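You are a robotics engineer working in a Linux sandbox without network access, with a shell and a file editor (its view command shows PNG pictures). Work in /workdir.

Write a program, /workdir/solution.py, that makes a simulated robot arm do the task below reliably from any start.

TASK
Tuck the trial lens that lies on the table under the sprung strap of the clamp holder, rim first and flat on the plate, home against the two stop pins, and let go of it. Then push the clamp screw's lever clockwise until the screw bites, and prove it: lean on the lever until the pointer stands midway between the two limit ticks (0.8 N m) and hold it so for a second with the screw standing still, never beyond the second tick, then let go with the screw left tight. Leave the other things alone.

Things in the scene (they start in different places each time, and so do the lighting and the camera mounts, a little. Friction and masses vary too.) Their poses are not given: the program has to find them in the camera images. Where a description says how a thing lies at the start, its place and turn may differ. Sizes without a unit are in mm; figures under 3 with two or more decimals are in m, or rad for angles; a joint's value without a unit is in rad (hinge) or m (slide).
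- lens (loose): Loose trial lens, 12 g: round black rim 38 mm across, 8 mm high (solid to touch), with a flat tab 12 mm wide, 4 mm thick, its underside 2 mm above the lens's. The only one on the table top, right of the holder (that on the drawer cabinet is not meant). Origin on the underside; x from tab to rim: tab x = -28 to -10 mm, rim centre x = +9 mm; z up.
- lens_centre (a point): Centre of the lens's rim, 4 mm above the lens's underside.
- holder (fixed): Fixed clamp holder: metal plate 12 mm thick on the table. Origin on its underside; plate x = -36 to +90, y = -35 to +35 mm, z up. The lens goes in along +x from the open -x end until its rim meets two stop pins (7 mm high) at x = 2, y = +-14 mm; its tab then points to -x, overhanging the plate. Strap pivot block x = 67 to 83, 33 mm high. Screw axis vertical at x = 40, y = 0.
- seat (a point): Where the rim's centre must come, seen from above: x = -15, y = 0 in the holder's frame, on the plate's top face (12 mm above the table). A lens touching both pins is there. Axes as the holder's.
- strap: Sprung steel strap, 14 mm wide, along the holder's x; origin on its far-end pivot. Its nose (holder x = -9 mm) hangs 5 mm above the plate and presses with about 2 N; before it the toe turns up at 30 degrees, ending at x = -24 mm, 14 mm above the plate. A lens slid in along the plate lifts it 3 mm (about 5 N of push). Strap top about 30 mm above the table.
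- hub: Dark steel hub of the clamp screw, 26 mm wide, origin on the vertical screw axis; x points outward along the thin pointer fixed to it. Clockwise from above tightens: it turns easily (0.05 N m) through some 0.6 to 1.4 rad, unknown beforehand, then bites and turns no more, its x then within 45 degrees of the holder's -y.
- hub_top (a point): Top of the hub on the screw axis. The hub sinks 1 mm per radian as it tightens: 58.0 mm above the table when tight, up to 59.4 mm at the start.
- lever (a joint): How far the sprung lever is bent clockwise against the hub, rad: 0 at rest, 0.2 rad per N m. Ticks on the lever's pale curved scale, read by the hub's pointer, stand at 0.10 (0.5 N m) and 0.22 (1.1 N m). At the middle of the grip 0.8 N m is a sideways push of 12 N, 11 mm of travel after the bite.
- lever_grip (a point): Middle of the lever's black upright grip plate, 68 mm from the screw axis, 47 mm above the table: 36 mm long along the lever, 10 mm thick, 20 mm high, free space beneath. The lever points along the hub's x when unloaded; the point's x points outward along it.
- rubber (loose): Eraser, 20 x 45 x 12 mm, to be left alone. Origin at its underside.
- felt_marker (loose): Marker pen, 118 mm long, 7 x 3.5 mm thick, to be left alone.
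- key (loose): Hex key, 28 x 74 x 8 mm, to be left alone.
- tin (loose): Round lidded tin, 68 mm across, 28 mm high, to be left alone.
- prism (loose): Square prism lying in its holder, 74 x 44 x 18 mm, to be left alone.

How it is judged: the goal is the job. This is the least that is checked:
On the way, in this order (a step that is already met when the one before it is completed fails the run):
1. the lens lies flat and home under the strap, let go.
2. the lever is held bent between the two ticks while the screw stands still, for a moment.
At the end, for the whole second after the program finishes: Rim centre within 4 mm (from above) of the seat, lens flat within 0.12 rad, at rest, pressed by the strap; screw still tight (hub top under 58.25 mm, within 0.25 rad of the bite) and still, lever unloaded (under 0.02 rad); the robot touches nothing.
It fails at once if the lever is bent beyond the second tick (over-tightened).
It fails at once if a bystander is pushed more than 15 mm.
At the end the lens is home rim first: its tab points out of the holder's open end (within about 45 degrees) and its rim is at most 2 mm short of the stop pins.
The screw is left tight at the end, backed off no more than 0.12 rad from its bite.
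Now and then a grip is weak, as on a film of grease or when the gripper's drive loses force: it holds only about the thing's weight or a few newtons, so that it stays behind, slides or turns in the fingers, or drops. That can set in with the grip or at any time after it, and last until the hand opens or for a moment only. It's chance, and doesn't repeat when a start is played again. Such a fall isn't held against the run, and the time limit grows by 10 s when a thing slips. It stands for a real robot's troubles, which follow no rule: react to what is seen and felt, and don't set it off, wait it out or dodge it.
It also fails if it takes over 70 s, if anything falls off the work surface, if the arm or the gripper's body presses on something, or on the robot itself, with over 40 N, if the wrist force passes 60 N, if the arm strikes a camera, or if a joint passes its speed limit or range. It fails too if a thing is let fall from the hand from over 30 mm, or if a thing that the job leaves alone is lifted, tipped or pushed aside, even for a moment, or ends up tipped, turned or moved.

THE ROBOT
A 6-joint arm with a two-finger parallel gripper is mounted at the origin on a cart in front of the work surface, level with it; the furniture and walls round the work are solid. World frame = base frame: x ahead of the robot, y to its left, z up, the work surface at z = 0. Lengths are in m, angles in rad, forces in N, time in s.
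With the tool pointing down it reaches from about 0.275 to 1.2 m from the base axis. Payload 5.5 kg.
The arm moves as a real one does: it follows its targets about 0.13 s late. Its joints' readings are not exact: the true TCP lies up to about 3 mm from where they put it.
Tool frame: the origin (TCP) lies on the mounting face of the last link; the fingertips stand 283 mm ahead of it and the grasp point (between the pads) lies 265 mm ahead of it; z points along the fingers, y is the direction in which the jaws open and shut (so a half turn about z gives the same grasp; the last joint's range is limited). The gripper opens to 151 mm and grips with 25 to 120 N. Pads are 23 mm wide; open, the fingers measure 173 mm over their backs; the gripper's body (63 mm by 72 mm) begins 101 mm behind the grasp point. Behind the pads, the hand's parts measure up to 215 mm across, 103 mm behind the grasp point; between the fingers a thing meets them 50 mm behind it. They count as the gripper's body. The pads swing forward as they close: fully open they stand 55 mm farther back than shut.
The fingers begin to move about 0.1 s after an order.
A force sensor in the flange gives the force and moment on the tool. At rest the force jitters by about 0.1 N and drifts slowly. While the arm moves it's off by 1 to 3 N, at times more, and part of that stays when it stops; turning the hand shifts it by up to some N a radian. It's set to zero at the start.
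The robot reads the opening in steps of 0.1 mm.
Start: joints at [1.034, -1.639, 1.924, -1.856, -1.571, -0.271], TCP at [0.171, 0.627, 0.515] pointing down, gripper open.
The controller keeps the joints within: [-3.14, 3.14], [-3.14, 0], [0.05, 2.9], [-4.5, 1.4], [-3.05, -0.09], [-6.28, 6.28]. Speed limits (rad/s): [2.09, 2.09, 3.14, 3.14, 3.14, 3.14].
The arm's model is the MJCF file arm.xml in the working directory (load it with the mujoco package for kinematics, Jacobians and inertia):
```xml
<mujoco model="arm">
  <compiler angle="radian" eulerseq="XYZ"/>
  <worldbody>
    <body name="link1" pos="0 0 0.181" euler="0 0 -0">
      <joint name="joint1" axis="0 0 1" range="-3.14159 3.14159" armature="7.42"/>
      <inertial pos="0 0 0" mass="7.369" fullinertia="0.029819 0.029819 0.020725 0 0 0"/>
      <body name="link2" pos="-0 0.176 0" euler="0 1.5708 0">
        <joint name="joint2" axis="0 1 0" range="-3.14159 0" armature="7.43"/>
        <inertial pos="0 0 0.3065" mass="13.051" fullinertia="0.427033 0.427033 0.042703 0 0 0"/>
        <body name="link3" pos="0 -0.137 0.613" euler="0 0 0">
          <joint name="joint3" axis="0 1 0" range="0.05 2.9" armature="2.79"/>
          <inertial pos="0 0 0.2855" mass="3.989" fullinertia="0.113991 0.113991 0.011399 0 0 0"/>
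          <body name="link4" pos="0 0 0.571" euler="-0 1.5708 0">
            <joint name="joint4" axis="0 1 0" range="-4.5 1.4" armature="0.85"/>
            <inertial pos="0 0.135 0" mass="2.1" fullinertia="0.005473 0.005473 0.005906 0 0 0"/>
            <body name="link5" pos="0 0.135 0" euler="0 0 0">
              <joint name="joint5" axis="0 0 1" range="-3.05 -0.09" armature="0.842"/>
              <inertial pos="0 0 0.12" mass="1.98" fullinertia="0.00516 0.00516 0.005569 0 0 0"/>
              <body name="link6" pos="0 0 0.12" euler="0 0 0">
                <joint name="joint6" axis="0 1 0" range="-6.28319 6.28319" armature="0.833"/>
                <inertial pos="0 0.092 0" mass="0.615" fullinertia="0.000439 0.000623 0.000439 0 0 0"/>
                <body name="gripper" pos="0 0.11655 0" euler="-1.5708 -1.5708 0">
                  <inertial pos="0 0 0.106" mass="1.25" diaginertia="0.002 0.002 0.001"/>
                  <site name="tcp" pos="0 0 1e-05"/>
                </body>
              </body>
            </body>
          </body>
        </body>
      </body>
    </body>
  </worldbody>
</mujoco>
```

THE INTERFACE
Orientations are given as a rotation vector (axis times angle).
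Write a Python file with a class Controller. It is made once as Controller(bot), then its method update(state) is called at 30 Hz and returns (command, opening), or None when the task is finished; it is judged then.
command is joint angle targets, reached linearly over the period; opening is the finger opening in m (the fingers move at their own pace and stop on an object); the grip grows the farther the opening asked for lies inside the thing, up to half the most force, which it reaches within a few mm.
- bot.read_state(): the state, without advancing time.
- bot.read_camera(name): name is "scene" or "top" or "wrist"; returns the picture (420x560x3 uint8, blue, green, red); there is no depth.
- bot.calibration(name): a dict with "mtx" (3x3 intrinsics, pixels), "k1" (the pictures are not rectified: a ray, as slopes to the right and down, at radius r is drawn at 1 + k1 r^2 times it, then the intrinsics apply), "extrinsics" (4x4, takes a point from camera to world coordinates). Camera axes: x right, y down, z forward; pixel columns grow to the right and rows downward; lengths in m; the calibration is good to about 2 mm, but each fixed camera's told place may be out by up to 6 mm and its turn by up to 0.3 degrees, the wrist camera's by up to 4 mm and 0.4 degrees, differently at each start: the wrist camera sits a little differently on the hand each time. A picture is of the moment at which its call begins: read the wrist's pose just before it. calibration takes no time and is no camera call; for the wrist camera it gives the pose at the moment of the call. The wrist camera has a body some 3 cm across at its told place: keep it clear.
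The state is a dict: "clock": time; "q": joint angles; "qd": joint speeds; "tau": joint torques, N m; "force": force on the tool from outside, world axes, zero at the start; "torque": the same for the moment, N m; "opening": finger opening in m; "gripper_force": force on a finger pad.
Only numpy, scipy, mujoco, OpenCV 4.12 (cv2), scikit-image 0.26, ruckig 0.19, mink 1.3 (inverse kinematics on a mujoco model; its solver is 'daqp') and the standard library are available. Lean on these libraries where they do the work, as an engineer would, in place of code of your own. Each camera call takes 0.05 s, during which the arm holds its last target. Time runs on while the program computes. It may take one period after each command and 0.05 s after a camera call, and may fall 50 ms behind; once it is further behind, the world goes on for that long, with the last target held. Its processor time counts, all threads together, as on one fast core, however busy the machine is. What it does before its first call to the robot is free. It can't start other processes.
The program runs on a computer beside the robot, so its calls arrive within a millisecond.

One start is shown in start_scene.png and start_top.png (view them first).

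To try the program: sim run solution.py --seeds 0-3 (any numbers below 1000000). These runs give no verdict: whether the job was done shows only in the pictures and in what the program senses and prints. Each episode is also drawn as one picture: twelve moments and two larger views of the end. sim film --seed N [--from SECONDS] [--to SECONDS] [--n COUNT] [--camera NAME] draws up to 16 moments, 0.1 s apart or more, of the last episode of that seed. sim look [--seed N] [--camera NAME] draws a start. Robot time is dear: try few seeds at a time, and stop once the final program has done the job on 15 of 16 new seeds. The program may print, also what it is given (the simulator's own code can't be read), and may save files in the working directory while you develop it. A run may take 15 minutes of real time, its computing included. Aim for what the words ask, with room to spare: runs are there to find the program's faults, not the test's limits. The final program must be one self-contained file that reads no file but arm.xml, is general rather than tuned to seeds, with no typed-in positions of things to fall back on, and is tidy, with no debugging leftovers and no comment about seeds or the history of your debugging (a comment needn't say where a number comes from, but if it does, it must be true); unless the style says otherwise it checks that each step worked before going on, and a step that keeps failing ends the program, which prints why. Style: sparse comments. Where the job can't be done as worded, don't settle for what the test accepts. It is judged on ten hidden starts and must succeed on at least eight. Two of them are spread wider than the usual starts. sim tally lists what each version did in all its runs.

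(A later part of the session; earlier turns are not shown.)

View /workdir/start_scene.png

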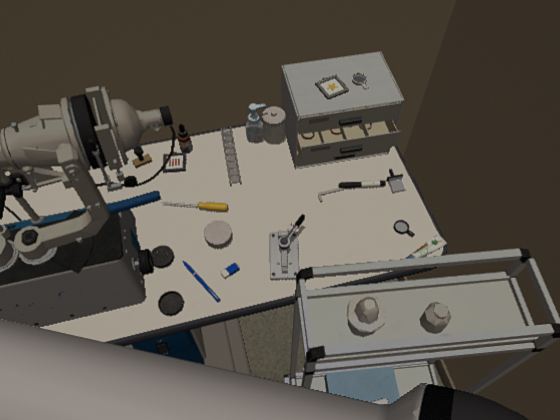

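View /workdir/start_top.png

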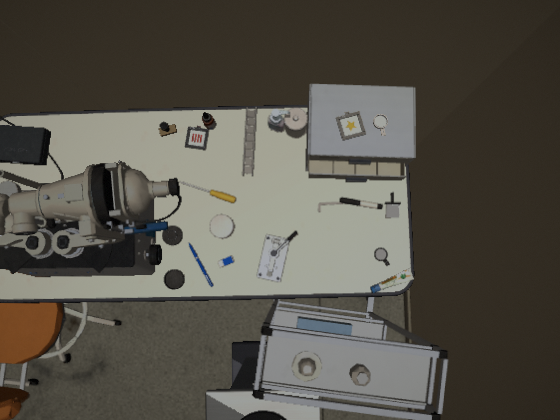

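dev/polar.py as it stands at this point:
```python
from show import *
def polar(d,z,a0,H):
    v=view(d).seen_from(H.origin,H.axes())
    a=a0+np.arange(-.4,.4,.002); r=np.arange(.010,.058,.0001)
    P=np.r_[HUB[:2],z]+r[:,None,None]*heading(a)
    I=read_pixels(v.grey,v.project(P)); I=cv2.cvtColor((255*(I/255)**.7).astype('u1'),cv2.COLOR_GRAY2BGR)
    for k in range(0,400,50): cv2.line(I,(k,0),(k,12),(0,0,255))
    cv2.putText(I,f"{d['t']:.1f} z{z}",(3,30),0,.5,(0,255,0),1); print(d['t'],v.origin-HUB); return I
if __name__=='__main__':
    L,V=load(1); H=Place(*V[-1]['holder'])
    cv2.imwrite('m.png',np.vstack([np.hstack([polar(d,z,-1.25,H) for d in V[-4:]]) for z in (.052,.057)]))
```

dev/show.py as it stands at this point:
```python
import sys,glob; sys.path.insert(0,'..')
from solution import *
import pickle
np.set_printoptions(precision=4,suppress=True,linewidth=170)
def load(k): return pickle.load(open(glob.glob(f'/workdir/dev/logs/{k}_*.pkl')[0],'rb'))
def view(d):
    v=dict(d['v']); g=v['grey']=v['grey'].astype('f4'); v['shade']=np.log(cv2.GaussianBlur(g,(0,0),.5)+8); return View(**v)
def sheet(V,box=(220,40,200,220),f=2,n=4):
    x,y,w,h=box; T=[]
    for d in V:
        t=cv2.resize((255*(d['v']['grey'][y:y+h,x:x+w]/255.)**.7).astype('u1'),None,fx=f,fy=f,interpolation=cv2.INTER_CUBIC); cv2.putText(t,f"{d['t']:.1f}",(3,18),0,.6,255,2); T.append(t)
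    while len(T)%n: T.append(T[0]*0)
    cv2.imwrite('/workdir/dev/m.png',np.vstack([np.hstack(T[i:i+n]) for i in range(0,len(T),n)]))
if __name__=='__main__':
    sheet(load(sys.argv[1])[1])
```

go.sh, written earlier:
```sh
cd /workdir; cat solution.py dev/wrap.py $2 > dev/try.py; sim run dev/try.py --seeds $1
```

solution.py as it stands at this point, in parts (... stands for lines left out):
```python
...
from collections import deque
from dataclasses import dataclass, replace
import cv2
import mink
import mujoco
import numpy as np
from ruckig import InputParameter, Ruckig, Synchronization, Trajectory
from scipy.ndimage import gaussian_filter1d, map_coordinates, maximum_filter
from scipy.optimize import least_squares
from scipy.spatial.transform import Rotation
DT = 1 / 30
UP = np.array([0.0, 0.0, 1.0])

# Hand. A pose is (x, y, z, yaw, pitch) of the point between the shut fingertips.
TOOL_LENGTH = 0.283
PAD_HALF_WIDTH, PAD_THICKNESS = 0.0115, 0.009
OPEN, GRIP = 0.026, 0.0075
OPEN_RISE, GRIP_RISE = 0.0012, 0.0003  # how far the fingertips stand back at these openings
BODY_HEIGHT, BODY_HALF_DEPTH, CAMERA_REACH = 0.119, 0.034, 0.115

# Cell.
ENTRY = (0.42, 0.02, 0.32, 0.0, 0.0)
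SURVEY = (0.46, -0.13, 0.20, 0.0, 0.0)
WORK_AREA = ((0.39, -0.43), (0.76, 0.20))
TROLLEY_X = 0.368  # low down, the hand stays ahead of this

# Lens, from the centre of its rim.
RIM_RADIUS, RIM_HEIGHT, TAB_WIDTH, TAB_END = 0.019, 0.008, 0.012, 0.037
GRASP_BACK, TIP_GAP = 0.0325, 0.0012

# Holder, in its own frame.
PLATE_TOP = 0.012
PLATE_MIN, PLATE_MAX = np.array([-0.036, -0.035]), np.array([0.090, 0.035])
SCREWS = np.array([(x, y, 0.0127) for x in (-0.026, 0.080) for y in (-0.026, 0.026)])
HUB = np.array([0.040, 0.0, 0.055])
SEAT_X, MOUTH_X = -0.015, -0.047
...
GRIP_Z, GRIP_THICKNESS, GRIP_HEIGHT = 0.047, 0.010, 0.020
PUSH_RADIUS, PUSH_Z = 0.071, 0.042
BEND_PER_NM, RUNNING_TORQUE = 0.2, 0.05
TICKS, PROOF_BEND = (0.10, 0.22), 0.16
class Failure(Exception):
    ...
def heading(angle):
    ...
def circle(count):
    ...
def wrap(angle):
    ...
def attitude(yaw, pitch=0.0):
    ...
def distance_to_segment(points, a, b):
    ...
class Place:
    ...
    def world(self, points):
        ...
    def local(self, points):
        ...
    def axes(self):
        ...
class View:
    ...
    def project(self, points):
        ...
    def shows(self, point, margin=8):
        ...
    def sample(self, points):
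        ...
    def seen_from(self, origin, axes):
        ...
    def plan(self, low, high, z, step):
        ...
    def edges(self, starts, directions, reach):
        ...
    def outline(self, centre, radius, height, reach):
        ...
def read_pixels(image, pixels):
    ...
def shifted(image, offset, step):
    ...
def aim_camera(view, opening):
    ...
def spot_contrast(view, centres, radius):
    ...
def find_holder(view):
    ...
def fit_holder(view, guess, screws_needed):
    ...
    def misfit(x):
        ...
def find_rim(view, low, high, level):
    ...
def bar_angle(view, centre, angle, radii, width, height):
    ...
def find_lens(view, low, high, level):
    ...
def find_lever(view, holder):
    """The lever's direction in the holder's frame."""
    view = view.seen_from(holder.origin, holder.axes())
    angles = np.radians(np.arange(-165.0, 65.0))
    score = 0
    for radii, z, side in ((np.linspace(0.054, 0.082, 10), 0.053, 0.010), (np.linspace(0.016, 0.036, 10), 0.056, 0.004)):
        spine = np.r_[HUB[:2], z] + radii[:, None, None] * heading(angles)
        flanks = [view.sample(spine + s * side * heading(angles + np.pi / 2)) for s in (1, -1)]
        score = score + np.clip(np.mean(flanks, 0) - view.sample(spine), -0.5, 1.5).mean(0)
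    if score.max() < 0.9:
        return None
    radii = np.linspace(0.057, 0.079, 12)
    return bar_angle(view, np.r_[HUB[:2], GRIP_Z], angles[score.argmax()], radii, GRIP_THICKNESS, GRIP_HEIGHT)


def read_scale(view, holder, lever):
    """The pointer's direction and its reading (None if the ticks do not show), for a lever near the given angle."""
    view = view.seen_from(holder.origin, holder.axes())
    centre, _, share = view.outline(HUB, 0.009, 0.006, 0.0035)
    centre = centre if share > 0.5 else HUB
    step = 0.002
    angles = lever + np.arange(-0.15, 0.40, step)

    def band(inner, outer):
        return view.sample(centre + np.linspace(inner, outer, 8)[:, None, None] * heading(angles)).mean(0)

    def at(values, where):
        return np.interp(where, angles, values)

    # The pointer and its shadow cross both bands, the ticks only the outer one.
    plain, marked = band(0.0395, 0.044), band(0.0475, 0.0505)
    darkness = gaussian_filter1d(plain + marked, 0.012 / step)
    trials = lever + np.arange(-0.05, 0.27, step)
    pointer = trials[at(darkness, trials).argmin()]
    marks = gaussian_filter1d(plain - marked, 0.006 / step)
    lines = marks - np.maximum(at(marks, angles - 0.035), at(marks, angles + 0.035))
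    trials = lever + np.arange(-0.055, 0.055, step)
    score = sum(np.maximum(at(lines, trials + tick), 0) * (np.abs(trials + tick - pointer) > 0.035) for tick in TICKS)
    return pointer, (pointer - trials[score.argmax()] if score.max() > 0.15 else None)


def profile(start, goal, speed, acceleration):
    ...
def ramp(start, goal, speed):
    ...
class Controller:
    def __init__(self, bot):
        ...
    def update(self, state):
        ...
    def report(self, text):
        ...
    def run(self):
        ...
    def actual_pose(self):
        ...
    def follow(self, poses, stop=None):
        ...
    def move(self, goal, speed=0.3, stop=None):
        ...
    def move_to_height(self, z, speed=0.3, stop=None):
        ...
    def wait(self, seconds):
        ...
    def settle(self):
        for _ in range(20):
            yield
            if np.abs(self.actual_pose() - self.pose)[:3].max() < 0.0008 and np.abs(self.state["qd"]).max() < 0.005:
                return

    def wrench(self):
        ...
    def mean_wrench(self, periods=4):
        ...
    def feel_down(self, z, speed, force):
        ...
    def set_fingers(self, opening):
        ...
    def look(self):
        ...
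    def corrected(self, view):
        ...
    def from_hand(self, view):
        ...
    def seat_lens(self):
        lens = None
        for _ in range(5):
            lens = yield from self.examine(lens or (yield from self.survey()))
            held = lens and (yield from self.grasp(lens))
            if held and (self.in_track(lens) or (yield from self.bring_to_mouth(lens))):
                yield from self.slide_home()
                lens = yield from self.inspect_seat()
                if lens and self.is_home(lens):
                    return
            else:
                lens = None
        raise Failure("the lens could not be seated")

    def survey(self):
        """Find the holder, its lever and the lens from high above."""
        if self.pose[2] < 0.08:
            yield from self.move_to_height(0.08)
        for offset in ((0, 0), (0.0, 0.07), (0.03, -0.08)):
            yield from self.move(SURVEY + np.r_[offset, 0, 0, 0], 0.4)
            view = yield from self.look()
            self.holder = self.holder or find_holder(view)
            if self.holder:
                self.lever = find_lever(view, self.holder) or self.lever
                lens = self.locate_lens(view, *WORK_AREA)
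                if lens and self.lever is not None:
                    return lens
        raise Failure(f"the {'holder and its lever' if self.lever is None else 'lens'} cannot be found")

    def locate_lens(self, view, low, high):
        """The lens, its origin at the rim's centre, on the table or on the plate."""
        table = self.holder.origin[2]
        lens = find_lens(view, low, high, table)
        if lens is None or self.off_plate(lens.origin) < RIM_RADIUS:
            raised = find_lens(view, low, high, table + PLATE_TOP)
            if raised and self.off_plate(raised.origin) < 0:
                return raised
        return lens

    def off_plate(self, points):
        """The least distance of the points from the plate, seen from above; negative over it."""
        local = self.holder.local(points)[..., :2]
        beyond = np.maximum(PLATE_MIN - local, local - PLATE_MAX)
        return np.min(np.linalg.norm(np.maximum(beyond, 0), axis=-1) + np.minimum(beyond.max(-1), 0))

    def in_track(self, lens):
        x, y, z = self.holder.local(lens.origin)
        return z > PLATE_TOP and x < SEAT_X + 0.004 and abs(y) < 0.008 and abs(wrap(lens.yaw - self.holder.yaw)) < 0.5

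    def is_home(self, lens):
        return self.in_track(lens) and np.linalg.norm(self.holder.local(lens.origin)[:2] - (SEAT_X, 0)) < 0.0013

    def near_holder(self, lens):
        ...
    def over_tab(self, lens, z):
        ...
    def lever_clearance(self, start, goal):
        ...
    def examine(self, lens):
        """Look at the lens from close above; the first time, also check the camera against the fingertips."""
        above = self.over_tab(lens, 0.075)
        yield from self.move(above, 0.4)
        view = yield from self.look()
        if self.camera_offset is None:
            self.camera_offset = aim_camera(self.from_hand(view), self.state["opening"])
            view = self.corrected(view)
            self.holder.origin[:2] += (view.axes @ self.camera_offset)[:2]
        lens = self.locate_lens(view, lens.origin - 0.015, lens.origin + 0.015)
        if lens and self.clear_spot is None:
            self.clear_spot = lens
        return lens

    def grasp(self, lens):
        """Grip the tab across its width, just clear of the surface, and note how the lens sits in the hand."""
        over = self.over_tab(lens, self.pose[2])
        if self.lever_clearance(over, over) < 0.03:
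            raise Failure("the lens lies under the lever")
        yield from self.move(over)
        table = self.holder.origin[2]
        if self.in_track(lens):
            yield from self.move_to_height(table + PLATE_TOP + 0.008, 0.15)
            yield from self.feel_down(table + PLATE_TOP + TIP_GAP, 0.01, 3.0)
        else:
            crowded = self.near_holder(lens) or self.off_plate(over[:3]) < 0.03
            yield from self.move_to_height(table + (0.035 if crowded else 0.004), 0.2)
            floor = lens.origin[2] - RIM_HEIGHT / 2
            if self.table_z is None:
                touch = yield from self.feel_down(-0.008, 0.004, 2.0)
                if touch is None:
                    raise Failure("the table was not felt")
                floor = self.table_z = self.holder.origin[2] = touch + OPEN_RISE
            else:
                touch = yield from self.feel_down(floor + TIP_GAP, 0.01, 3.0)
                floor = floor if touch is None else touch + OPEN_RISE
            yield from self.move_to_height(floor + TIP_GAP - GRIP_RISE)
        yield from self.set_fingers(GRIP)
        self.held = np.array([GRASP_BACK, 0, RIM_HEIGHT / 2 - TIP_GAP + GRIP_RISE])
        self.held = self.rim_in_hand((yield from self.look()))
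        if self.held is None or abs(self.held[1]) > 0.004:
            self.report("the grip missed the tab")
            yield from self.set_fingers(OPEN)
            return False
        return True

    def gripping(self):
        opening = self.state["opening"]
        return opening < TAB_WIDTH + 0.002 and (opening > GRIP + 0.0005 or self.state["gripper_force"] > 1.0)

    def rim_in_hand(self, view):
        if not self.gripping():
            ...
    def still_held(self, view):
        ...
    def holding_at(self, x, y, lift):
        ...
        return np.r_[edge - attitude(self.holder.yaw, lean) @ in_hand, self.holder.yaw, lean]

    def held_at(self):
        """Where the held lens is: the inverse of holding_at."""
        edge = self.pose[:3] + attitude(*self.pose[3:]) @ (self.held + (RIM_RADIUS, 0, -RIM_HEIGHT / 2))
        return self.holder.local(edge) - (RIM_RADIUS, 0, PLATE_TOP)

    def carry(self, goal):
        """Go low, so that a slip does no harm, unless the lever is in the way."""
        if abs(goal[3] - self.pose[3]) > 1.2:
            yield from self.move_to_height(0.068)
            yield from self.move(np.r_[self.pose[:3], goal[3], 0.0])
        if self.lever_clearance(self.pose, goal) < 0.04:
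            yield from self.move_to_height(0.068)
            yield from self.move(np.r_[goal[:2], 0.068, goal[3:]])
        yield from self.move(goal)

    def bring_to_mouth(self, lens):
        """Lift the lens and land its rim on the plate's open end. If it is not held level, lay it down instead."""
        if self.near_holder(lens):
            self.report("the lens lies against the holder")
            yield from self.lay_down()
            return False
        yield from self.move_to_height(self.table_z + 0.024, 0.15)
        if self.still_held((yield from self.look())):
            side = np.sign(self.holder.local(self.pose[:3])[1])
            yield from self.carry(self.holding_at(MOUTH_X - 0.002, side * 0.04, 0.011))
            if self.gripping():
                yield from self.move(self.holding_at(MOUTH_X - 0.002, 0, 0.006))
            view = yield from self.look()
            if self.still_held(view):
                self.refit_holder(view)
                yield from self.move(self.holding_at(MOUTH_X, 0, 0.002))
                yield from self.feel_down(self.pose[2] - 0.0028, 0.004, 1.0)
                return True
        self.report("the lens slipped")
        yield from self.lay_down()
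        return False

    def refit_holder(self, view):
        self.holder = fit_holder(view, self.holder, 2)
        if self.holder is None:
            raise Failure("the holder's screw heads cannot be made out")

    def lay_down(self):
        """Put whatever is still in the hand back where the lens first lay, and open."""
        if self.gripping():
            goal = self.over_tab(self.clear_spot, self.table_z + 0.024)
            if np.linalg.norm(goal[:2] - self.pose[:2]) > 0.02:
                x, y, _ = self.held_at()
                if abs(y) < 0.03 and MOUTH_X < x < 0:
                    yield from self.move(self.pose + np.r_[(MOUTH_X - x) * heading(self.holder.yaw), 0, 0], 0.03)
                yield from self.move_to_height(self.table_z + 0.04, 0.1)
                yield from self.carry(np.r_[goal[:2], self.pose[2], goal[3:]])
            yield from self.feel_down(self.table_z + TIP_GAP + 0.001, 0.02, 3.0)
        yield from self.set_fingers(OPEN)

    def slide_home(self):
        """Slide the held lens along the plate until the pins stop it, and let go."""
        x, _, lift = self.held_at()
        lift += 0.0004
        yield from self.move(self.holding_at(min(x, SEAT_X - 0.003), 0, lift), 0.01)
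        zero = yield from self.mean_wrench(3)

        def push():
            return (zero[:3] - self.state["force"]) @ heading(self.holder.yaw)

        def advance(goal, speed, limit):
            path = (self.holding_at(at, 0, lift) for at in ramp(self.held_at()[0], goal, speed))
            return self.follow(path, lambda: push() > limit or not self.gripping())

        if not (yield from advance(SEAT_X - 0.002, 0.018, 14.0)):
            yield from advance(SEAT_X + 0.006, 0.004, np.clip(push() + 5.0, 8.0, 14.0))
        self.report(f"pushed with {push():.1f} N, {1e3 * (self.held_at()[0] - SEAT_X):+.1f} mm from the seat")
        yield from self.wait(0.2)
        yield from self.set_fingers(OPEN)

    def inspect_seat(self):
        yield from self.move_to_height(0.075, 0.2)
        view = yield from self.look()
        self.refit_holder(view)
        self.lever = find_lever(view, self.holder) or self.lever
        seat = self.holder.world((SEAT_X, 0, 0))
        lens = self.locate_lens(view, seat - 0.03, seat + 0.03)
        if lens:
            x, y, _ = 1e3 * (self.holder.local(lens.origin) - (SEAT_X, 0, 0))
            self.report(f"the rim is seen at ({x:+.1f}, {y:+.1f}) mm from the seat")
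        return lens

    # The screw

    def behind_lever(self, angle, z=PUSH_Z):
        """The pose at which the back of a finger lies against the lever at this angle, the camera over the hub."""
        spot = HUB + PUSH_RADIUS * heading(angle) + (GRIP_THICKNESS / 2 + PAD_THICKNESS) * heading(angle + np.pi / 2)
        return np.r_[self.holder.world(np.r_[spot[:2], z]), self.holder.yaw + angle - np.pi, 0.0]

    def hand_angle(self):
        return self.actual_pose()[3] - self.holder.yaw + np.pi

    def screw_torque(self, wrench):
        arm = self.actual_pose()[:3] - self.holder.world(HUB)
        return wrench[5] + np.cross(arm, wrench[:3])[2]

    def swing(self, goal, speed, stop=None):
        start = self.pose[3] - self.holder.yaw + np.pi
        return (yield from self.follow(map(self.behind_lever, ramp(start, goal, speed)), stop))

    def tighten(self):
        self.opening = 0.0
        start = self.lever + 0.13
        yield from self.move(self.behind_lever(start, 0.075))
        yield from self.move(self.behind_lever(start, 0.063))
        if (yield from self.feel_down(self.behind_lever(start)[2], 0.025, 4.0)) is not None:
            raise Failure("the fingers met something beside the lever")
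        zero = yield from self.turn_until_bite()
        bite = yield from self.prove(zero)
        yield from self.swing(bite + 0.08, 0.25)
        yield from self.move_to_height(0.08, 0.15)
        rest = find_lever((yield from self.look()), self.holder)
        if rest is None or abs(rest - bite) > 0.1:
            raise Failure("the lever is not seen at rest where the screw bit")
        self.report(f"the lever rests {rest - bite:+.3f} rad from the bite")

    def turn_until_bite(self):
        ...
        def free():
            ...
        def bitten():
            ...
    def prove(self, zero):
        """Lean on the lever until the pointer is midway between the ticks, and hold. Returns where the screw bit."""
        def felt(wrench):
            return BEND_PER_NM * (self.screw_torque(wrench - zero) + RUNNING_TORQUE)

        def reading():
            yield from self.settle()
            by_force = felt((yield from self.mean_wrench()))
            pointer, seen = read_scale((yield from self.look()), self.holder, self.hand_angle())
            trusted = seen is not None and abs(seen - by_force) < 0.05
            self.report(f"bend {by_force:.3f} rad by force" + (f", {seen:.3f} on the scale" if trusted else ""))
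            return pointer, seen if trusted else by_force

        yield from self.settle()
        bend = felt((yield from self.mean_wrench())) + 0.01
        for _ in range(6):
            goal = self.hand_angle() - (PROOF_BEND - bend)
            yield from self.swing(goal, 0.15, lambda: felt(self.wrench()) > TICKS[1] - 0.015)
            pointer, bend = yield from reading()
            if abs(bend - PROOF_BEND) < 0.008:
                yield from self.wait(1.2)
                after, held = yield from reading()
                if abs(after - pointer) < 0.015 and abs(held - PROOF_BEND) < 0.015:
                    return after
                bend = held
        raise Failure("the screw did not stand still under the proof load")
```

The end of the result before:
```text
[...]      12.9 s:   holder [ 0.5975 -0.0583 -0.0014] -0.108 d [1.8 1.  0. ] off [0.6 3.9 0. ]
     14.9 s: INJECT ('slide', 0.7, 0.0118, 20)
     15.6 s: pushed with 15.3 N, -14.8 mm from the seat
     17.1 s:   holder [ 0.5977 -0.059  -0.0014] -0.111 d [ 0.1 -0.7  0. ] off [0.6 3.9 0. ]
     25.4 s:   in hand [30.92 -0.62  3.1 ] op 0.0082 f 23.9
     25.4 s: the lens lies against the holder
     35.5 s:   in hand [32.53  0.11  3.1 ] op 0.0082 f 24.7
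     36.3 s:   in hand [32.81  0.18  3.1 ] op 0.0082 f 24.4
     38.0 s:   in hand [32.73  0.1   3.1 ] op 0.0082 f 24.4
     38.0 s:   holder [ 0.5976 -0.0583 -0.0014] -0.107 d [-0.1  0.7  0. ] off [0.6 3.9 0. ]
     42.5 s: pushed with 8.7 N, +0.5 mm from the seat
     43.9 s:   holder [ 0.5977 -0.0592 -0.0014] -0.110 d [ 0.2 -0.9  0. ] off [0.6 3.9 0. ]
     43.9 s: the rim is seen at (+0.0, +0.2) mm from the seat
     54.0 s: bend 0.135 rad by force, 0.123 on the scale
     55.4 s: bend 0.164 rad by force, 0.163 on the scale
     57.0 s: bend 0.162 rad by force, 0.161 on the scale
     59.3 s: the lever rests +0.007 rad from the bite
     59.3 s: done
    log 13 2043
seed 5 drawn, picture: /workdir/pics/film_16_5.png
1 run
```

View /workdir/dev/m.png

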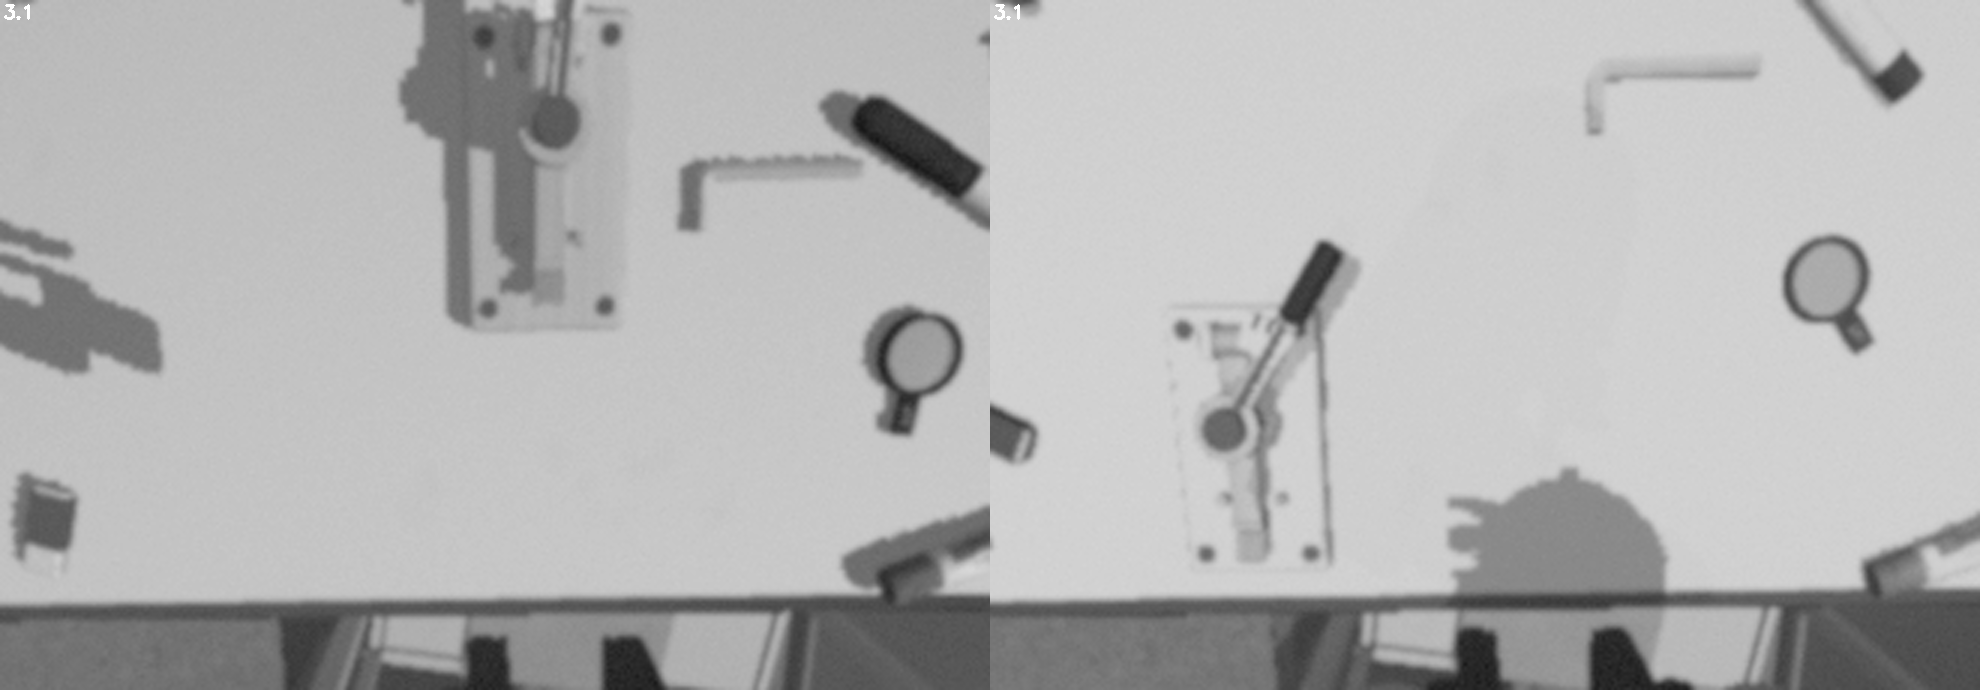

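```bash
cd /workdir/dev; python -c "
from polar import *
L,V=load(12); H=Place(*V[-1]['holder']); a=V[-2]['pose'][3]-H.yaw+np.pi+.1
cv2.imwrite('m.png',np.hstack([polar(d,.055,a,H) for d in V[-7:-2]]))
for d in V[-7:-1]: h=d['pose'][3]-H.yaw+np.pi; print(h,read_scale(view(d),H,h))
for p,a,o,st in L:
  if 52.4<st['clock']<54.6: print(round(st['clock'],2),((a-p)*1e3).round(2),st['qd'])
"
```

View /workdir/dev/m.png

```text
52.55 [-0.0141  0.0245  0.2108]
54.5 [-0.0135  0.0248  0.2109]
56.35 [-0.0132  0.025   0.2109]
58.2 [-0.0135  0.0249  0.2109]
60.0167 [-0.0132  0.025   0.2109]
-1.3833928782056404 (np.float64(-1.2193928782056402), np.float64(0.137))
-1.4061702019818991 (np.float64(-1.220170201981899), np.float64(0.14900000000000002))
-1.4169567473382818 (np.float64(-1.2129567473382816), np.float64(0.16900000000000004))
-1.4077276811834878 (np.float64(-1.2197276811834876), np.float64(0.15100000000000002))
-1.4165098771308635 (np.float64(-1.2145098771308633), np.float64(0.16500000000000004))
-1.4164676263457885 (np.float64(-1.2144676263457883), np.float64(0.16500000000000004))
52.42 [0.8  0.25 0.33 0.23 0.01] [ 0.0002 -0.0003 -0.0003  0.0002 -0.0012  0.0008]
52.45 [ 0.8   0.23  0.31  0.21 -0.01] [ 0.0004  0.0002  0.001  -0.001   0.0023 -0.0003]
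52.48 [0.84 0.23 0.36 0.21 0.03] [ 0.0002  0.0003  0.0005 -0.0004  0.0006 -0.0003]
52.52 [0.8  0.24 0.35 0.2  0.02] [ 0.0001 -0.0001  0.0003 -0.0008  0.0014  0.0005]
52.55 [ 0.8   0.24  0.31  0.24 -0.03] [-0.0006 -0.0007 -0.0006  0.0006 -0.0013  0.0004]
52.63 [0.85 0.24 0.35 0.69 0.03] [-0.0001 -0.0002  0.0003 -0.0008 -0.0003  0.0002]
52.67 [0.91 0.3  0.33 1.92 0.02] [ 0.0001  0.      0.0001 -0.0005  0.      0.0009]
52.7 [1.05 0.36 0.32 4.12 0.03] [-0.0006 -0.0011  0.0007  0.0007 -0.0005  0.0054]
52.73 [1.23 0.47 0.33 6.96 0.01] [-0.002  -0.0011  0.0011  0.0001 -0.0001  0.0133]
52.77 [1.42 0.55 0.33 9.83 0.03] [-0.003  -0.0024  0.0026  0.0001 -0.0004  0.0275]
52.8 [ 1.58  0.66  0.34 12.23  0.01] [-0.005  -0.0046  0.0037 -0.      0.0008  0.045 ]
52.83 [ 1.67  0.68  0.34 13.53  0.  ] [-0.0061 -0.0064  0.0075 -0.0012  0.0009  0.0593]
52.87 [ 1.69  0.72  0.32 13.76 -0.02] [-0.0067 -0.0076  0.0081 -0.0007  0.0016  0.0721]
52.9 [ 1.64  0.66  0.35 12.57  0.01] [-0.0075 -0.009   0.0083 -0.0014 -0.0002  0.0783]
52.93 [ 1.5   0.6   0.35 10.39  0.  ] [-0.0077 -0.0084  0.0085 -0.0005 -0.0015  0.0774]
52.97 [ 1.36  0.5   0.35  7.82 -0.  ] [-0.0066 -0.0073  0.0079 -0.0011  0.0017  0.0673]
53.0 [ 1.21  0.43  0.35  5.58 -0.03] [-0.0058 -0.006   0.0068 -0.0006 -0.0003  0.0543]
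53.03 [ 1.11  0.37  0.35  3.86 -0.01] [-0.0045 -0.0049  0.0042  0.     -0.001   0.0403]
53.07 [1.05 0.33 0.39 2.65 0.01] [-0.003  -0.0033  0.0025  0.0004  0.0003  0.0273]
53.1 [ 1.02  0.3   0.39  1.79 -0.  ] [-0.0021 -0.0022  0.0026 -0.0009  0.0006  0.0182]
53.13 [0.97 0.3  0.38 1.26 0.01] [-0.0011 -0.0015  0.0017  0.0002 -0.0001  0.0122]
53.17 [ 0.95  0.27  0.38  0.88 -0.  ] [-0.0007  0.      0.001   0.0004  0.0006  0.0081]
53.2 [0.93 0.25 0.4  0.63 0.03] [-0.0004 -0.0008  0.0001  0.0006 -0.0006  0.0048]
53.23 [ 0.92  0.25  0.38  0.45 -0.02] [-0.0002  0.0002  0.0002 -0.0002 -0.0003  0.0027]
53.27 [0.93 0.26 0.38 0.41 0.01] [-0.0008 -0.0008 -0.0004  0.0003 -0.002   0.0023]
53.3 [ 0.9   0.28  0.36  0.37 -0.03] [-0.0003  0.      0.0011 -0.0004  0.001   0.0011]
53.33 [ 0.91  0.24  0.37  0.28 -0.01] [-0.0002 -0.     -0.0002 -0.0004 -0.0012  0.0017]
53.37 [ 0.9   0.26  0.37  0.25 -0.02] [-0.0004 -0.0002 -0.0002  0.0002 -0.0005  0.    ]
53.4 [ 0.9   0.26  0.37  0.24 -0.05] [-0.0006  0.0002 -0.0008 -0.0002 -0.0003 -0.    ]
53.43 [0.92 0.26 0.37 0.26 0.01] [-0.0004  0.0002 -0.0006  0.0004  0.      0.001 ]
53.47 [ 0.91  0.26  0.39  0.27 -0.  ] [ 0.0004  0.0002  0.0005  0.0003  0.0003 -0.0001]
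53.5 [ 0.9   0.28  0.37  0.23 -0.05] [ 0.0001  0.0002 -0.0004 -0.     -0.     -0.0008]
53.53 [ 0.91  0.26  0.38  0.25 -0.01] [-0.0004 -0.0001 -0.0003  0.0003 -0.001   0.0004]
53.57 [ 0.93  0.28  0.39  0.28 -0.01] [ 0.0004 -0.0003 -0.     -0.0004 -0.0003 -0.0005]
53.6 [ 0.9   0.25  0.36  0.22 -0.03] [-0.     -0.0004  0.0008 -0.0001 -0.0001 -0.0001]
53.63 [0.95 0.25 0.4  0.24 0.03] [-0.0001  0.0004  0.0002 -0.0005  0.0005  0.0001]
53.67 [ 0.91  0.25  0.38  0.23 -0.01] [ 0.0001 -0.0005 -0.0004 -0.0002 -0.0002  0.    ]
53.7 [ 0.9   0.27  0.36  0.23 -0.04] [-0.0001 -0.0004  0.0006 -0.0006 -0.     -0.0006]
53.73 [0.92 0.26 0.39 0.24 0.  ] [ 0.0003 -0.0002 -0.0003 -0.0002  0.0002 -0.0005]
53.77 [ 0.9   0.26  0.37  0.24 -0.01] [0.0005 0.0008 0.0004 0.0004 0.0002 0.0007]
53.8 [ 0.91  0.27  0.39  0.26 -0.01] [-0.     -0.0002 -0.0011  0.0002 -0.0011  0.0004]
53.83 [ 0.9   0.26  0.37  0.21 -0.02] [ 0.0002  0.0001  0.0005 -0.0001  0.0001 -0.0005]
53.87 [ 0.92  0.28  0.38  0.27 -0.02] [-0.0003 -0.0001  0.0004 -0.0009  0.0007 -0.0005]
53.9 [ 0.89  0.26  0.36  0.22 -0.03] [-0.0004  0.0006  0.0001 -0.0003  0.0001  0.0002]
53.93 [ 0.89  0.26  0.35  0.21 -0.05] [-0.0002  0.0004  0.0006 -0.0004  0.0013 -0.0008]
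53.97 [ 0.92  0.26  0.38  0.22 -0.  ] [ 0.0002  0.0004 -0.0002 -0.0004 -0.0001  0.0002]
54.0 [ 0.89  0.28  0.37  0.24 -0.04] [-0.      0.      0.0001 -0.0003  0.0001  0.0004]
54.03 [ 0.92  0.26  0.38  0.23 -0.02] [ 0.0006 -0.0003  0.      0.0004  0.001  -0.0004]
54.07 [ 0.89  0.25  0.37  0.21 -0.02] [ 0.0002  0.0002 -0.0002  0.0004  0.0003  0.0004]
54.1 [ 0.87  0.25  0.34  0.19 -0.04] [ 0.      0.0001 -0.     -0.0004  0.0005  0.0001]
54.13 [0.92 0.25 0.39 0.2  0.  ] [ 0.0001 -0.0004  0.0001  0.0002  0.0005 -0.0001]
54.17 [ 0.91  0.24  0.38  0.2  -0.  ] [ 0.0007  0.0002  0.0008 -0.0005  0.0007 -0.0001]
54.2 [ 0.9   0.27  0.38  0.21 -0.03] [ 0.0007 -0.0006 -0.0001 -0.0001 -0.0004  0.0001]
54.23 [0.91 0.25 0.38 0.22 0.  ] [-0.0002  0.0003 -0.0001  0.     -0.0009  0.0001]
54.27 [ 0.91  0.26  0.38  0.23 -0.01] [ 0.0001 -0.0004 -0.0002 -0.0003  0.0007  0.0006]
54.3 [0.93 0.26 0.41 0.23 0.02] [ 0.0004 -0.0003  0.0002 -0.0002  0.0005 -0.0004]
54.33 [ 0.94  0.26  0.39  0.23 -0.  ] [ 0.0003 -0.0003  0.     -0.0005  0.0002  0.0005]
54.37 [0.93 0.24 0.39 0.2  0.01] [-0.0006  0.0001  0.0002 -0.0002  0.0001  0.0004]
54.4 [ 0.93  0.26  0.38  0.23 -0.01] [-0.0002 -0.0001  0.0002  0.0001  0.0005  0.0002]
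54.43 [ 0.91  0.26  0.38  0.23 -0.01] [-0.     -0.     -0.0005 -0.0008  0.0001  0.0008]
54.47 [ 0.9   0.27  0.37  0.23 -0.03] [ 0.0006  0.      0.0005 -0.0007  0.0006  0.0003]
54.5 [ 0.91  0.27  0.36  0.29 -0.06] [ 0.0003 -0.      0.0004 -0.0004  0.0003 -0.0003]
54.58 [ 0.94  0.26  0.37  0.72 -0.01] [ 0.0004 -0.0006 -0.      0.0003 -0.0007  0.0005]
```

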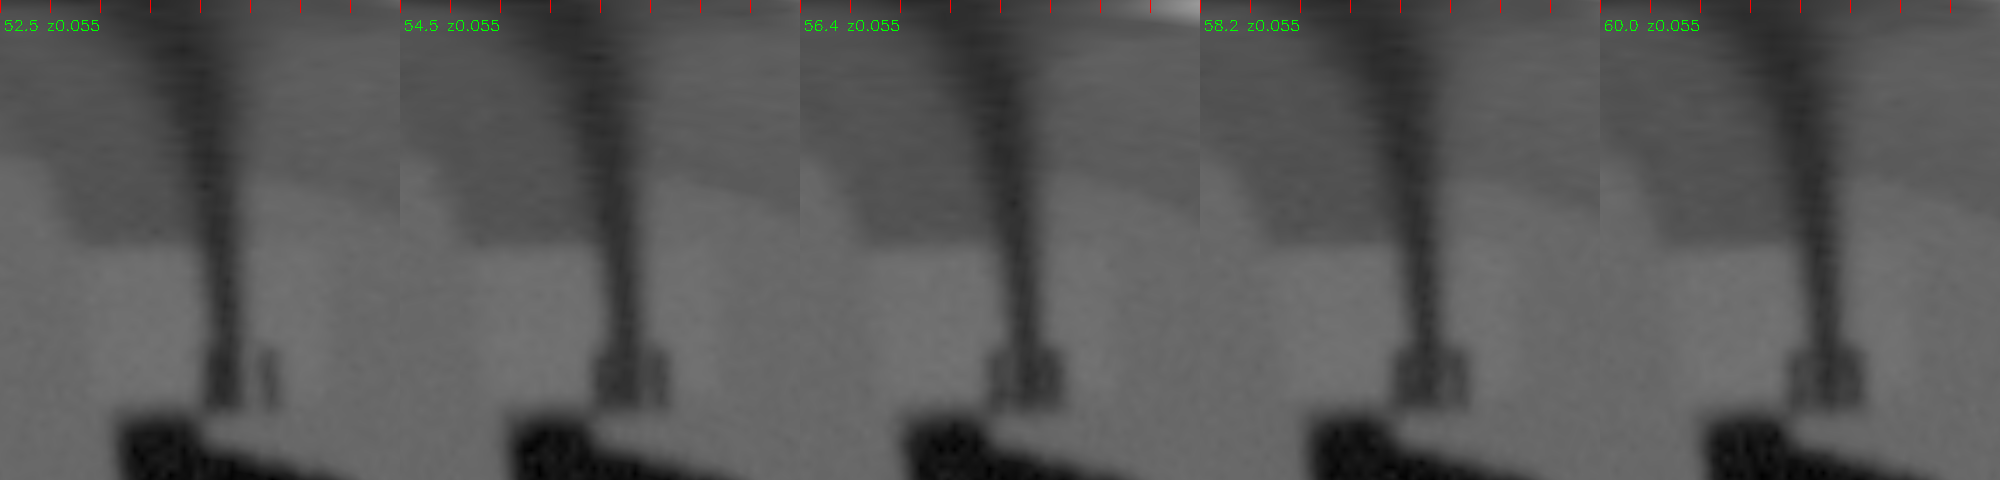

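```bash
cd /workdir; python - <<'E'
s=open('solution.py').read()
def rep(a,b):
    global s
    assert s.count(a)==1,a
    s=s.replace(a,b)
def between(a,b,new):
    global s
    i=s.index(a); j=s.index(b,i) if b else len(s); s=s[:i]+new+s[j:]
rep("gaussian_filter1d(plain + marked, 0.012 / step)","gaussian_filter1d(plain, 0.008 / step)")
rep('''np.abs(self.actual_pose() - self.pose)[:3].max() < 0.0008 and np.abs(self.state["qd"]).max() < 0.005''','''np.abs(self.state["qd"]).max() < 0.005''')
rep('''SURVEY = (0.46, -0.13, 0.20, 0.0, 0.0)
WORK_AREA = ((0.39, -0.43), (0.76, 0.20))
TROLLEY_X = 0.368  # low down, the hand stays ahead of this
''','''VIEWPOINTS = ((0.49, -0.13, 0.23), (0.56, -0.12, 0.20), (0.45, -0.05, 0.20), (0.47, -0.24, 0.20))
WORK_AREA = ((0.39, -0.43), (0.76, 0.20))
TROLLEY_X, DRAWER_X = 0.368, 0.720  # low down, the hand stays between these
''')
rep('''BODY_HEIGHT, BODY_HALF_DEPTH, CAMERA_REACH = 0.119, 0.034, 0.115
''','''LINK_HEIGHT, LINK_HALF_DEPTH, LINK_HALF_WIDTH = 0.050, 0.020, 0.045
BODY_HEIGHT, BODY_HALF_DEPTH, CAMERA_REACH = 0.119, 0.034, 0.115
''')
rep('''    if score.max() < 0.9:
        return None
    radii''','''    if score.max() < 0.9 or not view.shows(np.r_[HUB[:2], GRIP_Z] + 0.078 * heading(angles[score.argmax()])):
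        return None
    radii''')
between("        lens = None\n        for _ in range(5):","    def locate_lens",'''        lens = None
        for _ in range(5):
            lens = yield from self.examine(lens or (yield from self.survey()))
            if lens is None:
                continue
            if not (yield from self.grasp(lens)):
                self.report("the grip missed the tab")
                yield from self.set_fingers(OPEN)
            elif self.near_holder(lens) and not self.in_track(lens):
                self.report("the lens lies askew against the holder")
                lens = yield from self.lay_down()
            elif self.in_track(lens) or (yield from self.bring_to_mouth()):
                yield from self.slide_home()
                lens = yield from self.inspect_seat()
                if lens and self.is_home(lens):
                    return
                self.report("the lens is not home")
            else:
                self.report("the lens slipped")
                lens = yield from self.lay_down()
        raise Failure("the lens could not be seated")

    def rise(self):
        if self.pose[2] < CRUISE_Z:
            yield from self.move_to_height(CRUISE_Z)

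    def survey(self):
        """Find the holder, its lever and the lens from high above."""
        yield from self.rise()
        lens = None
        for viewpoint in VIEWPOINTS:
            yield from self.move((*viewpoint, 0.0, 0.0), 0.4)
            view = yield from self.look()
            self.holder = self.holder or find_holder(view)
            if self.holder:
                self.lever = find_lever(view, self.holder) or self.lever
                lens = lens or self.locate_lens(view, *WORK_AREA)
                if lens and self.lever is not None:
                    return lens
        raise Failure(f"the {'holder and its lever' if self.lever is None else 'lens'} cannot be found")

''')
rep("WORK_AREA = ((0.39, -0.43), (0.76, 0.20))\n","WORK_AREA = ((0.39, -0.43), (0.76, 0.20))\nCRUISE_Z, CARRY_Z = 0.075, 0.024\n")
between("        above = self.over_tab(lens, 0.075)","        view = yield from self.look()",'''        yaw = np.clip(lens.yaw, -0.8, 0.8)
        x, y, _ = lens.origin - GRASP_BACK * heading(yaw)
        yield from self.rise()
        yield from self.move((max(x, TROLLEY_X + LINK_HALF_WIDTH), y, CRUISE_Z, yaw, 0.0), 0.4)
''')
rep("lens.origin - 0.015, lens.origin + 0.015","lens.origin - 0.025, lens.origin + 0.025")
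between("        over = self.over_tab(lens, self.pose[2])","    def gripping",'''        over = self.over_tab(lens, CRUISE_Z)
        to_lever = self.lever_clearance(over, over)
        if to_lever < 0.02:
            raise Failure("the lens lies under the lever")
        yield from self.move(over)
        floor, touch = lens.origin[2] - RIM_HEIGHT / 2, None
        if to_lever < 0.05 or self.off_plate(over[:3]) < 0.03:
            yield from self.move_to_height(0.062 if to_lever < 0.05 else 0.03, 0.2)
            touch = yield from self.feel_down(floor + 0.004, 0.015, 3.0)
        if touch is None:
            yield from self.move_to_height(floor + 0.004, 0.2)
        if self.table_z is None:
            touch = touch or (yield from self.feel_down(-0.008, 0.004, 2.0))
            if touch is None or touch > 0.004:
                raise Failure("the fingers did not reach the table beside the lens")
            self.table_z = self.holder.origin[2] = touch + OPEN_RISE
        elif touch is None:
            touch = yield from self.feel_down(floor + TIP_GAP - GRIP_RISE, 0.01, 3.0)
        if touch is not None:
            yield from self.move_to_height(touch + OPEN_RISE + TIP_GAP - GRIP_RISE)
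        yield from self.set_fingers(GRIP)
        self.held = np.array([GRASP_BACK, 0, RIM_HEIGHT / 2 - TIP_GAP + GRIP_RISE])
        self.held = self.rim_in_hand((yield from self.look()))
        return self.held is not None and abs(self.held[1]) < 0.004

''')
between("    def carry(self, goal):","    def slide_home",'''    def carry(self, goal):
        """Go low, so that a slip does no harm, unless the lever is in the way."""
        if abs(goal[3] - self.pose[3]) > 1.2:
            yield from self.rise()
            yield from self.move(np.r_[self.pose[:3], goal[3], 0.0])
        if self.lever_clearance(self.pose, goal) < 0.04:
            yield from self.rise()
            yield from self.move(np.r_[goal[:2], CRUISE_Z, goal[3:]])
        yield from self.move(goal)

    def bring_to_mouth(self):
        """Lift the lens and land its rim on the plate's open end. False as soon as it has moved in the fingers."""
        yield from self.move_to_height(self.table_z + CARRY_Z, 0.15)
        if not self.still_held((yield from self.look())):
            return False
        side = np.sign(self.held_at()[1])
        yield from self.carry(self.holding_at(MOUTH_X - 0.002, side * 0.04, 0.011))
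        if not self.gripping():
            return False
        yield from self.move(self.holding_at(MOUTH_X - 0.002, 0, 0.006))
        view = yield from self.look()
        if not self.still_held(view):
            return False
        self.refit_holder(view)
        yield from self.move(self.holding_at(MOUTH_X, 0, 0.002))
        yield from self.feel_down(self.pose[2] - 0.0028, 0.004, 1.0)
        return self.gripping()

    def refit_holder(self, view):
        self.holder = fit_holder(view, self.holder, 2)
        if self.holder is None:
            raise Failure("the holder's screw heads cannot be made out")

    def lay_down(self):
        """Put the lens, if still in the hand, back where it first lay, and open. Returns where to look for it."""
        goal = self.over_tab(self.clear_spot, self.table_z + CARRY_Z)
        away = np.linalg.norm(goal[:2] - self.pose[:2]) > 0.03
        if away and self.gripping():
            x, y, _ = self.held_at()
            if abs(y) < 0.03 and MOUTH_X < x < 0:
                yield from self.move(self.pose + np.r_[(MOUTH_X - x) * heading(self.holder.yaw), 0, 0], 0.03)
            yield from self.move_to_height(self.table_z + CARRY_Z + 0.012, 0.1)
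            yield from self.carry(np.r_[goal[:2], self.pose[2], goal[3:]])
            yield from self.move(goal)
        carried = self.gripping()
        if carried:
            yield from self.feel_down(self.table_z + TIP_GAP + 0.001, 0.02, 3.0)
        yield from self.set_fingers(OPEN)
        return self.clear_spot if carried or not away else None

''')
rep("        yield from self.move_to_height(0.075, 0.2)\n","        yield from self.rise()\n")
rep("seat - 0.03, seat + 0.03","seat - 0.07, seat + 0.07")
between("    def behind_lever","    def hand_angle",'''    def behind_lever(self, angle, z=PUSH_Z):
        """The pose at which the back of a finger lies against the lever at this angle, the camera over the hub.

        Near the drawer the hand leans towards the hub.
        """
        spot = HUB + PUSH_RADIUS * heading(angle) + (GRIP_THICKNESS / 2 + PAD_THICKNESS) * heading(angle + np.pi / 2)
        tip, yaw = self.holder.world(np.r_[spot[:2], z]), self.holder.yaw + angle - np.pi
        reach = tip[0] + LINK_HALF_DEPTH * abs(np.cos(yaw)) + LINK_HALF_WIDTH * np.hypot(np.sin(yaw), 0.15)
        return np.r_[tip, yaw, np.clip((reach - DRAWER_X) / LINK_HEIGHT, 0, 0.3)]

''')
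rep("self.behind_lever(start, 0.075)","self.behind_lever(start, CRUISE_Z)")
rep('''        zero = yield from self.turn_until_bite()
        bite = yield from self.prove(zero)
''','''        for _ in range(4):
            bite = yield from self.prove((yield from self.turn_until_bite()))
            if bite is not None:
                break
            self.report("the screw is still turning")
        else:
            raise Failure("the screw does not take the load")
''')
rep("        yield from self.move_to_height(0.08, 0.15)\n","        yield from self.rise()\n")
rep('''and hold. Returns where the screw bit."""''','''and hold.

        Returns the angle at which the screw bit, or None if it turns out not to have bitten.
        """''')
rep("abs(seen - by_force) < 0.05","abs(seen - by_force) < 0.04")
rep('''            goal = self.hand_angle() - (PROOF_BEND - bend)
''','''            if bend < 0.03:
                return None
            goal = self.hand_angle() - (PROOF_BEND - bend)
''')
rep("abs(bend - PROOF_BEND) < 0.008","abs(bend - PROOF_BEND) < 0.01")
rep("abs(held - PROOF_BEND) < 0.015","abs(held - bend) < 0.015")
rep("bend = felt((yield from self.mean_wrench())) + 0.01","bend = felt((yield from self.mean_wrench()))")
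open('solution.py','w').write(s)
E
cd dev; python -c "
from show import *
for k in (5,6,7,8,9,10,11,12,13):
  L,V=load(k); H=Place(*V[-1]['holder'])
  print(k,[np.round((h:=d['pose'][3]-H.yaw+np.pi,*read_scale(view(d),H,h)),3)[1:].tolist() for d in V[-4:-1]])
"; cd ..; bash dev/go.sh 1,20,24,28
```

```text
5 [[-1.664, 0.131], [-1.663, 0.159], [-1.665, 0.155]]
6 [[-0.973, 0.143], [-0.976, 0.165], [-0.978, 0.163]]
7 [[-1.552, 0.137], [-1.553, 0.163], [-1.555, 0.161]]
8 [[-1.132, 0.137], [-1.133, 0.161], [-1.131, 0.161]]
9 [[-1.611, 0.141], [-1.615, 0.155], [-1.617, 0.153]]
10 [[-1.434, 0.145], [-1.437, 0.165], [-1.439, 0.163]]
11 [[-1.098, 0.129], [-1.101, 0.161], [-1.099, 0.159]]
12 [[-1.216, 0.155], [-1.217, 0.163], [-1.214, 0.165]]
13 [[-1.071, 0.129], [-1.074, 0.163], [-1.076, 0.161]]
seed 1: ran (7.83 s)
  peaks (forces smoothed over 0.04 s; joint_speed as a share of its limit): {'wrist_N': 2.16, 'joint_speed': 0.68}
  printed:
      6.5 s: giving up: the holder and its lever cannot be found
    log 14 2121
seed 20: ran (31.9 s)
  peaks (forces smoothed over 0.04 s; joint_speed as a share of its limit): {'wrist_N': 12.8, 'joint_speed': 0.68}
  printed:
      9.2 s:   in hand [32.32  0.22  3.1 ] op 0.0082 f 24.8
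     10.0 s:   in hand [32.47  0.21  3.1 ] op 0.0082 f 24.5
     11.7 s:   in hand [32.58  0.18  3.1 ] op 0.0082 f 24.5
     11.7 s:   holder [ 0.5814 -0.14   -0.0015] 0.023 d [1.  0.6 0. ] off [1.4 0.2 0. ]
     16.1 s: pushed with 8.1 N, +0.2 mm from the seat
     17.6 s:   holder [ 0.5809 -0.1407 -0.0015] 0.024 d [-0.5 -0.6  0. ] off [1.4 0.2 0. ]
     17.6 s: the rim is seen at (+0.2, +0.1) mm from the seat
     26.9 s: bend 0.146 rad by force, 0.159 on the scale
     28.4 s: bend 0.148 rad by force, 0.153 on the scale
     30.6 s: the lever rests -0.005 rad from the bite
     30.6 s: done
    log 15 2122
seed 24: ran (32.47 s)
  peaks (forces smoothed over 0.04 s; joint_speed as a share of its limit): {'wrist_N': 11.96, 'joint_speed': 0.68}
  printed:
      8.3 s:   in hand [32.   -0.08  3.1 ] op 0.0082 f 24.8
      9.1 s:   in hand [32.11 -0.05  3.1 ] op 0.0082 f 24.6
     11.0 s:   in hand [32.12  0.06  3.1 ] op 0.0082 f 24.6
     11.0 s:   holder [ 0.5173 -0.1226 -0.0017] 0.145 d [-0.1  0.6  0. ] off [5.1 4.3 0. ]
     15.4 s: pushed with 8.0 N, +0.7 mm from the seat
     16.9 s:   holder [ 0.5175 -0.1233 -0.0017] 0.144 d [ 0.2 -0.7  0. ] off [5.1 4.3 0. ]
     16.9 s: the rim is seen at (-0.1, +0.0) mm from the seat
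     26.7 s: bend 0.141 rad by force, 0.147 on the scale
     27.4 s: bend 0.148 rad by force, 0.161 on the scale
     28.9 s: bend 0.147 rad by force, 0.161 on the scale
     31.1 s: the lever rests +0.001 rad from the bite
     31.1 s: done
    log 17 2126
seed 28: ran (31.9 s, 0.05 s of it while the program computed)
  peaks (forces smoothed over 0.04 s; joint_speed as a share of its limit): {'wrist_N': 11.42, 'joint_speed': 0.68}
  printed:
      8.3 s:   in hand [31.5  -0.05  3.1 ] op 0.0082 f 24.9
      9.1 s:   in hand [ 3.154e+01 -2.000e-02  3.100e+00] op 0.0082 f 24.6
     11.0 s:   in hand [31.62  0.13  3.1 ] op 0.0082 f 24.6
     11.0 s:   holder [ 0.5023 -0.1247 -0.0017] 0.140 d [-0.6  0.   0. ] off [3.4 3.5 0. ]
     15.4 s: pushed with 8.2 N, +0.5 mm from the seat
     16.8 s:   holder [ 0.5027 -0.1255 -0.0017] 0.140 d [ 0.5 -0.8  0. ] off [3.4 3.5 0. ]
     16.8 s: the rim is seen at (-0.0, +0.1) mm from the seat
     26.9 s: bend 0.137 rad by force, 0.151 on the scale
     28.4 s: bend 0.140 rad by force, 0.151 on the scale
     30.6 s: the lever rests +0.005 rad from the bite
     30.6 s: done
    log 16 2125
seed 1 drawn, picture: /workdir/pics/film_20_1.png
seed 20 drawn, picture: /workdir/pics/film_20_20.png
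seed 24 drawn, picture: /workdir/pics/film_20_24.png
seed 28 drawn, picture: /workdir/pics/film_20_28.png
4 run
```

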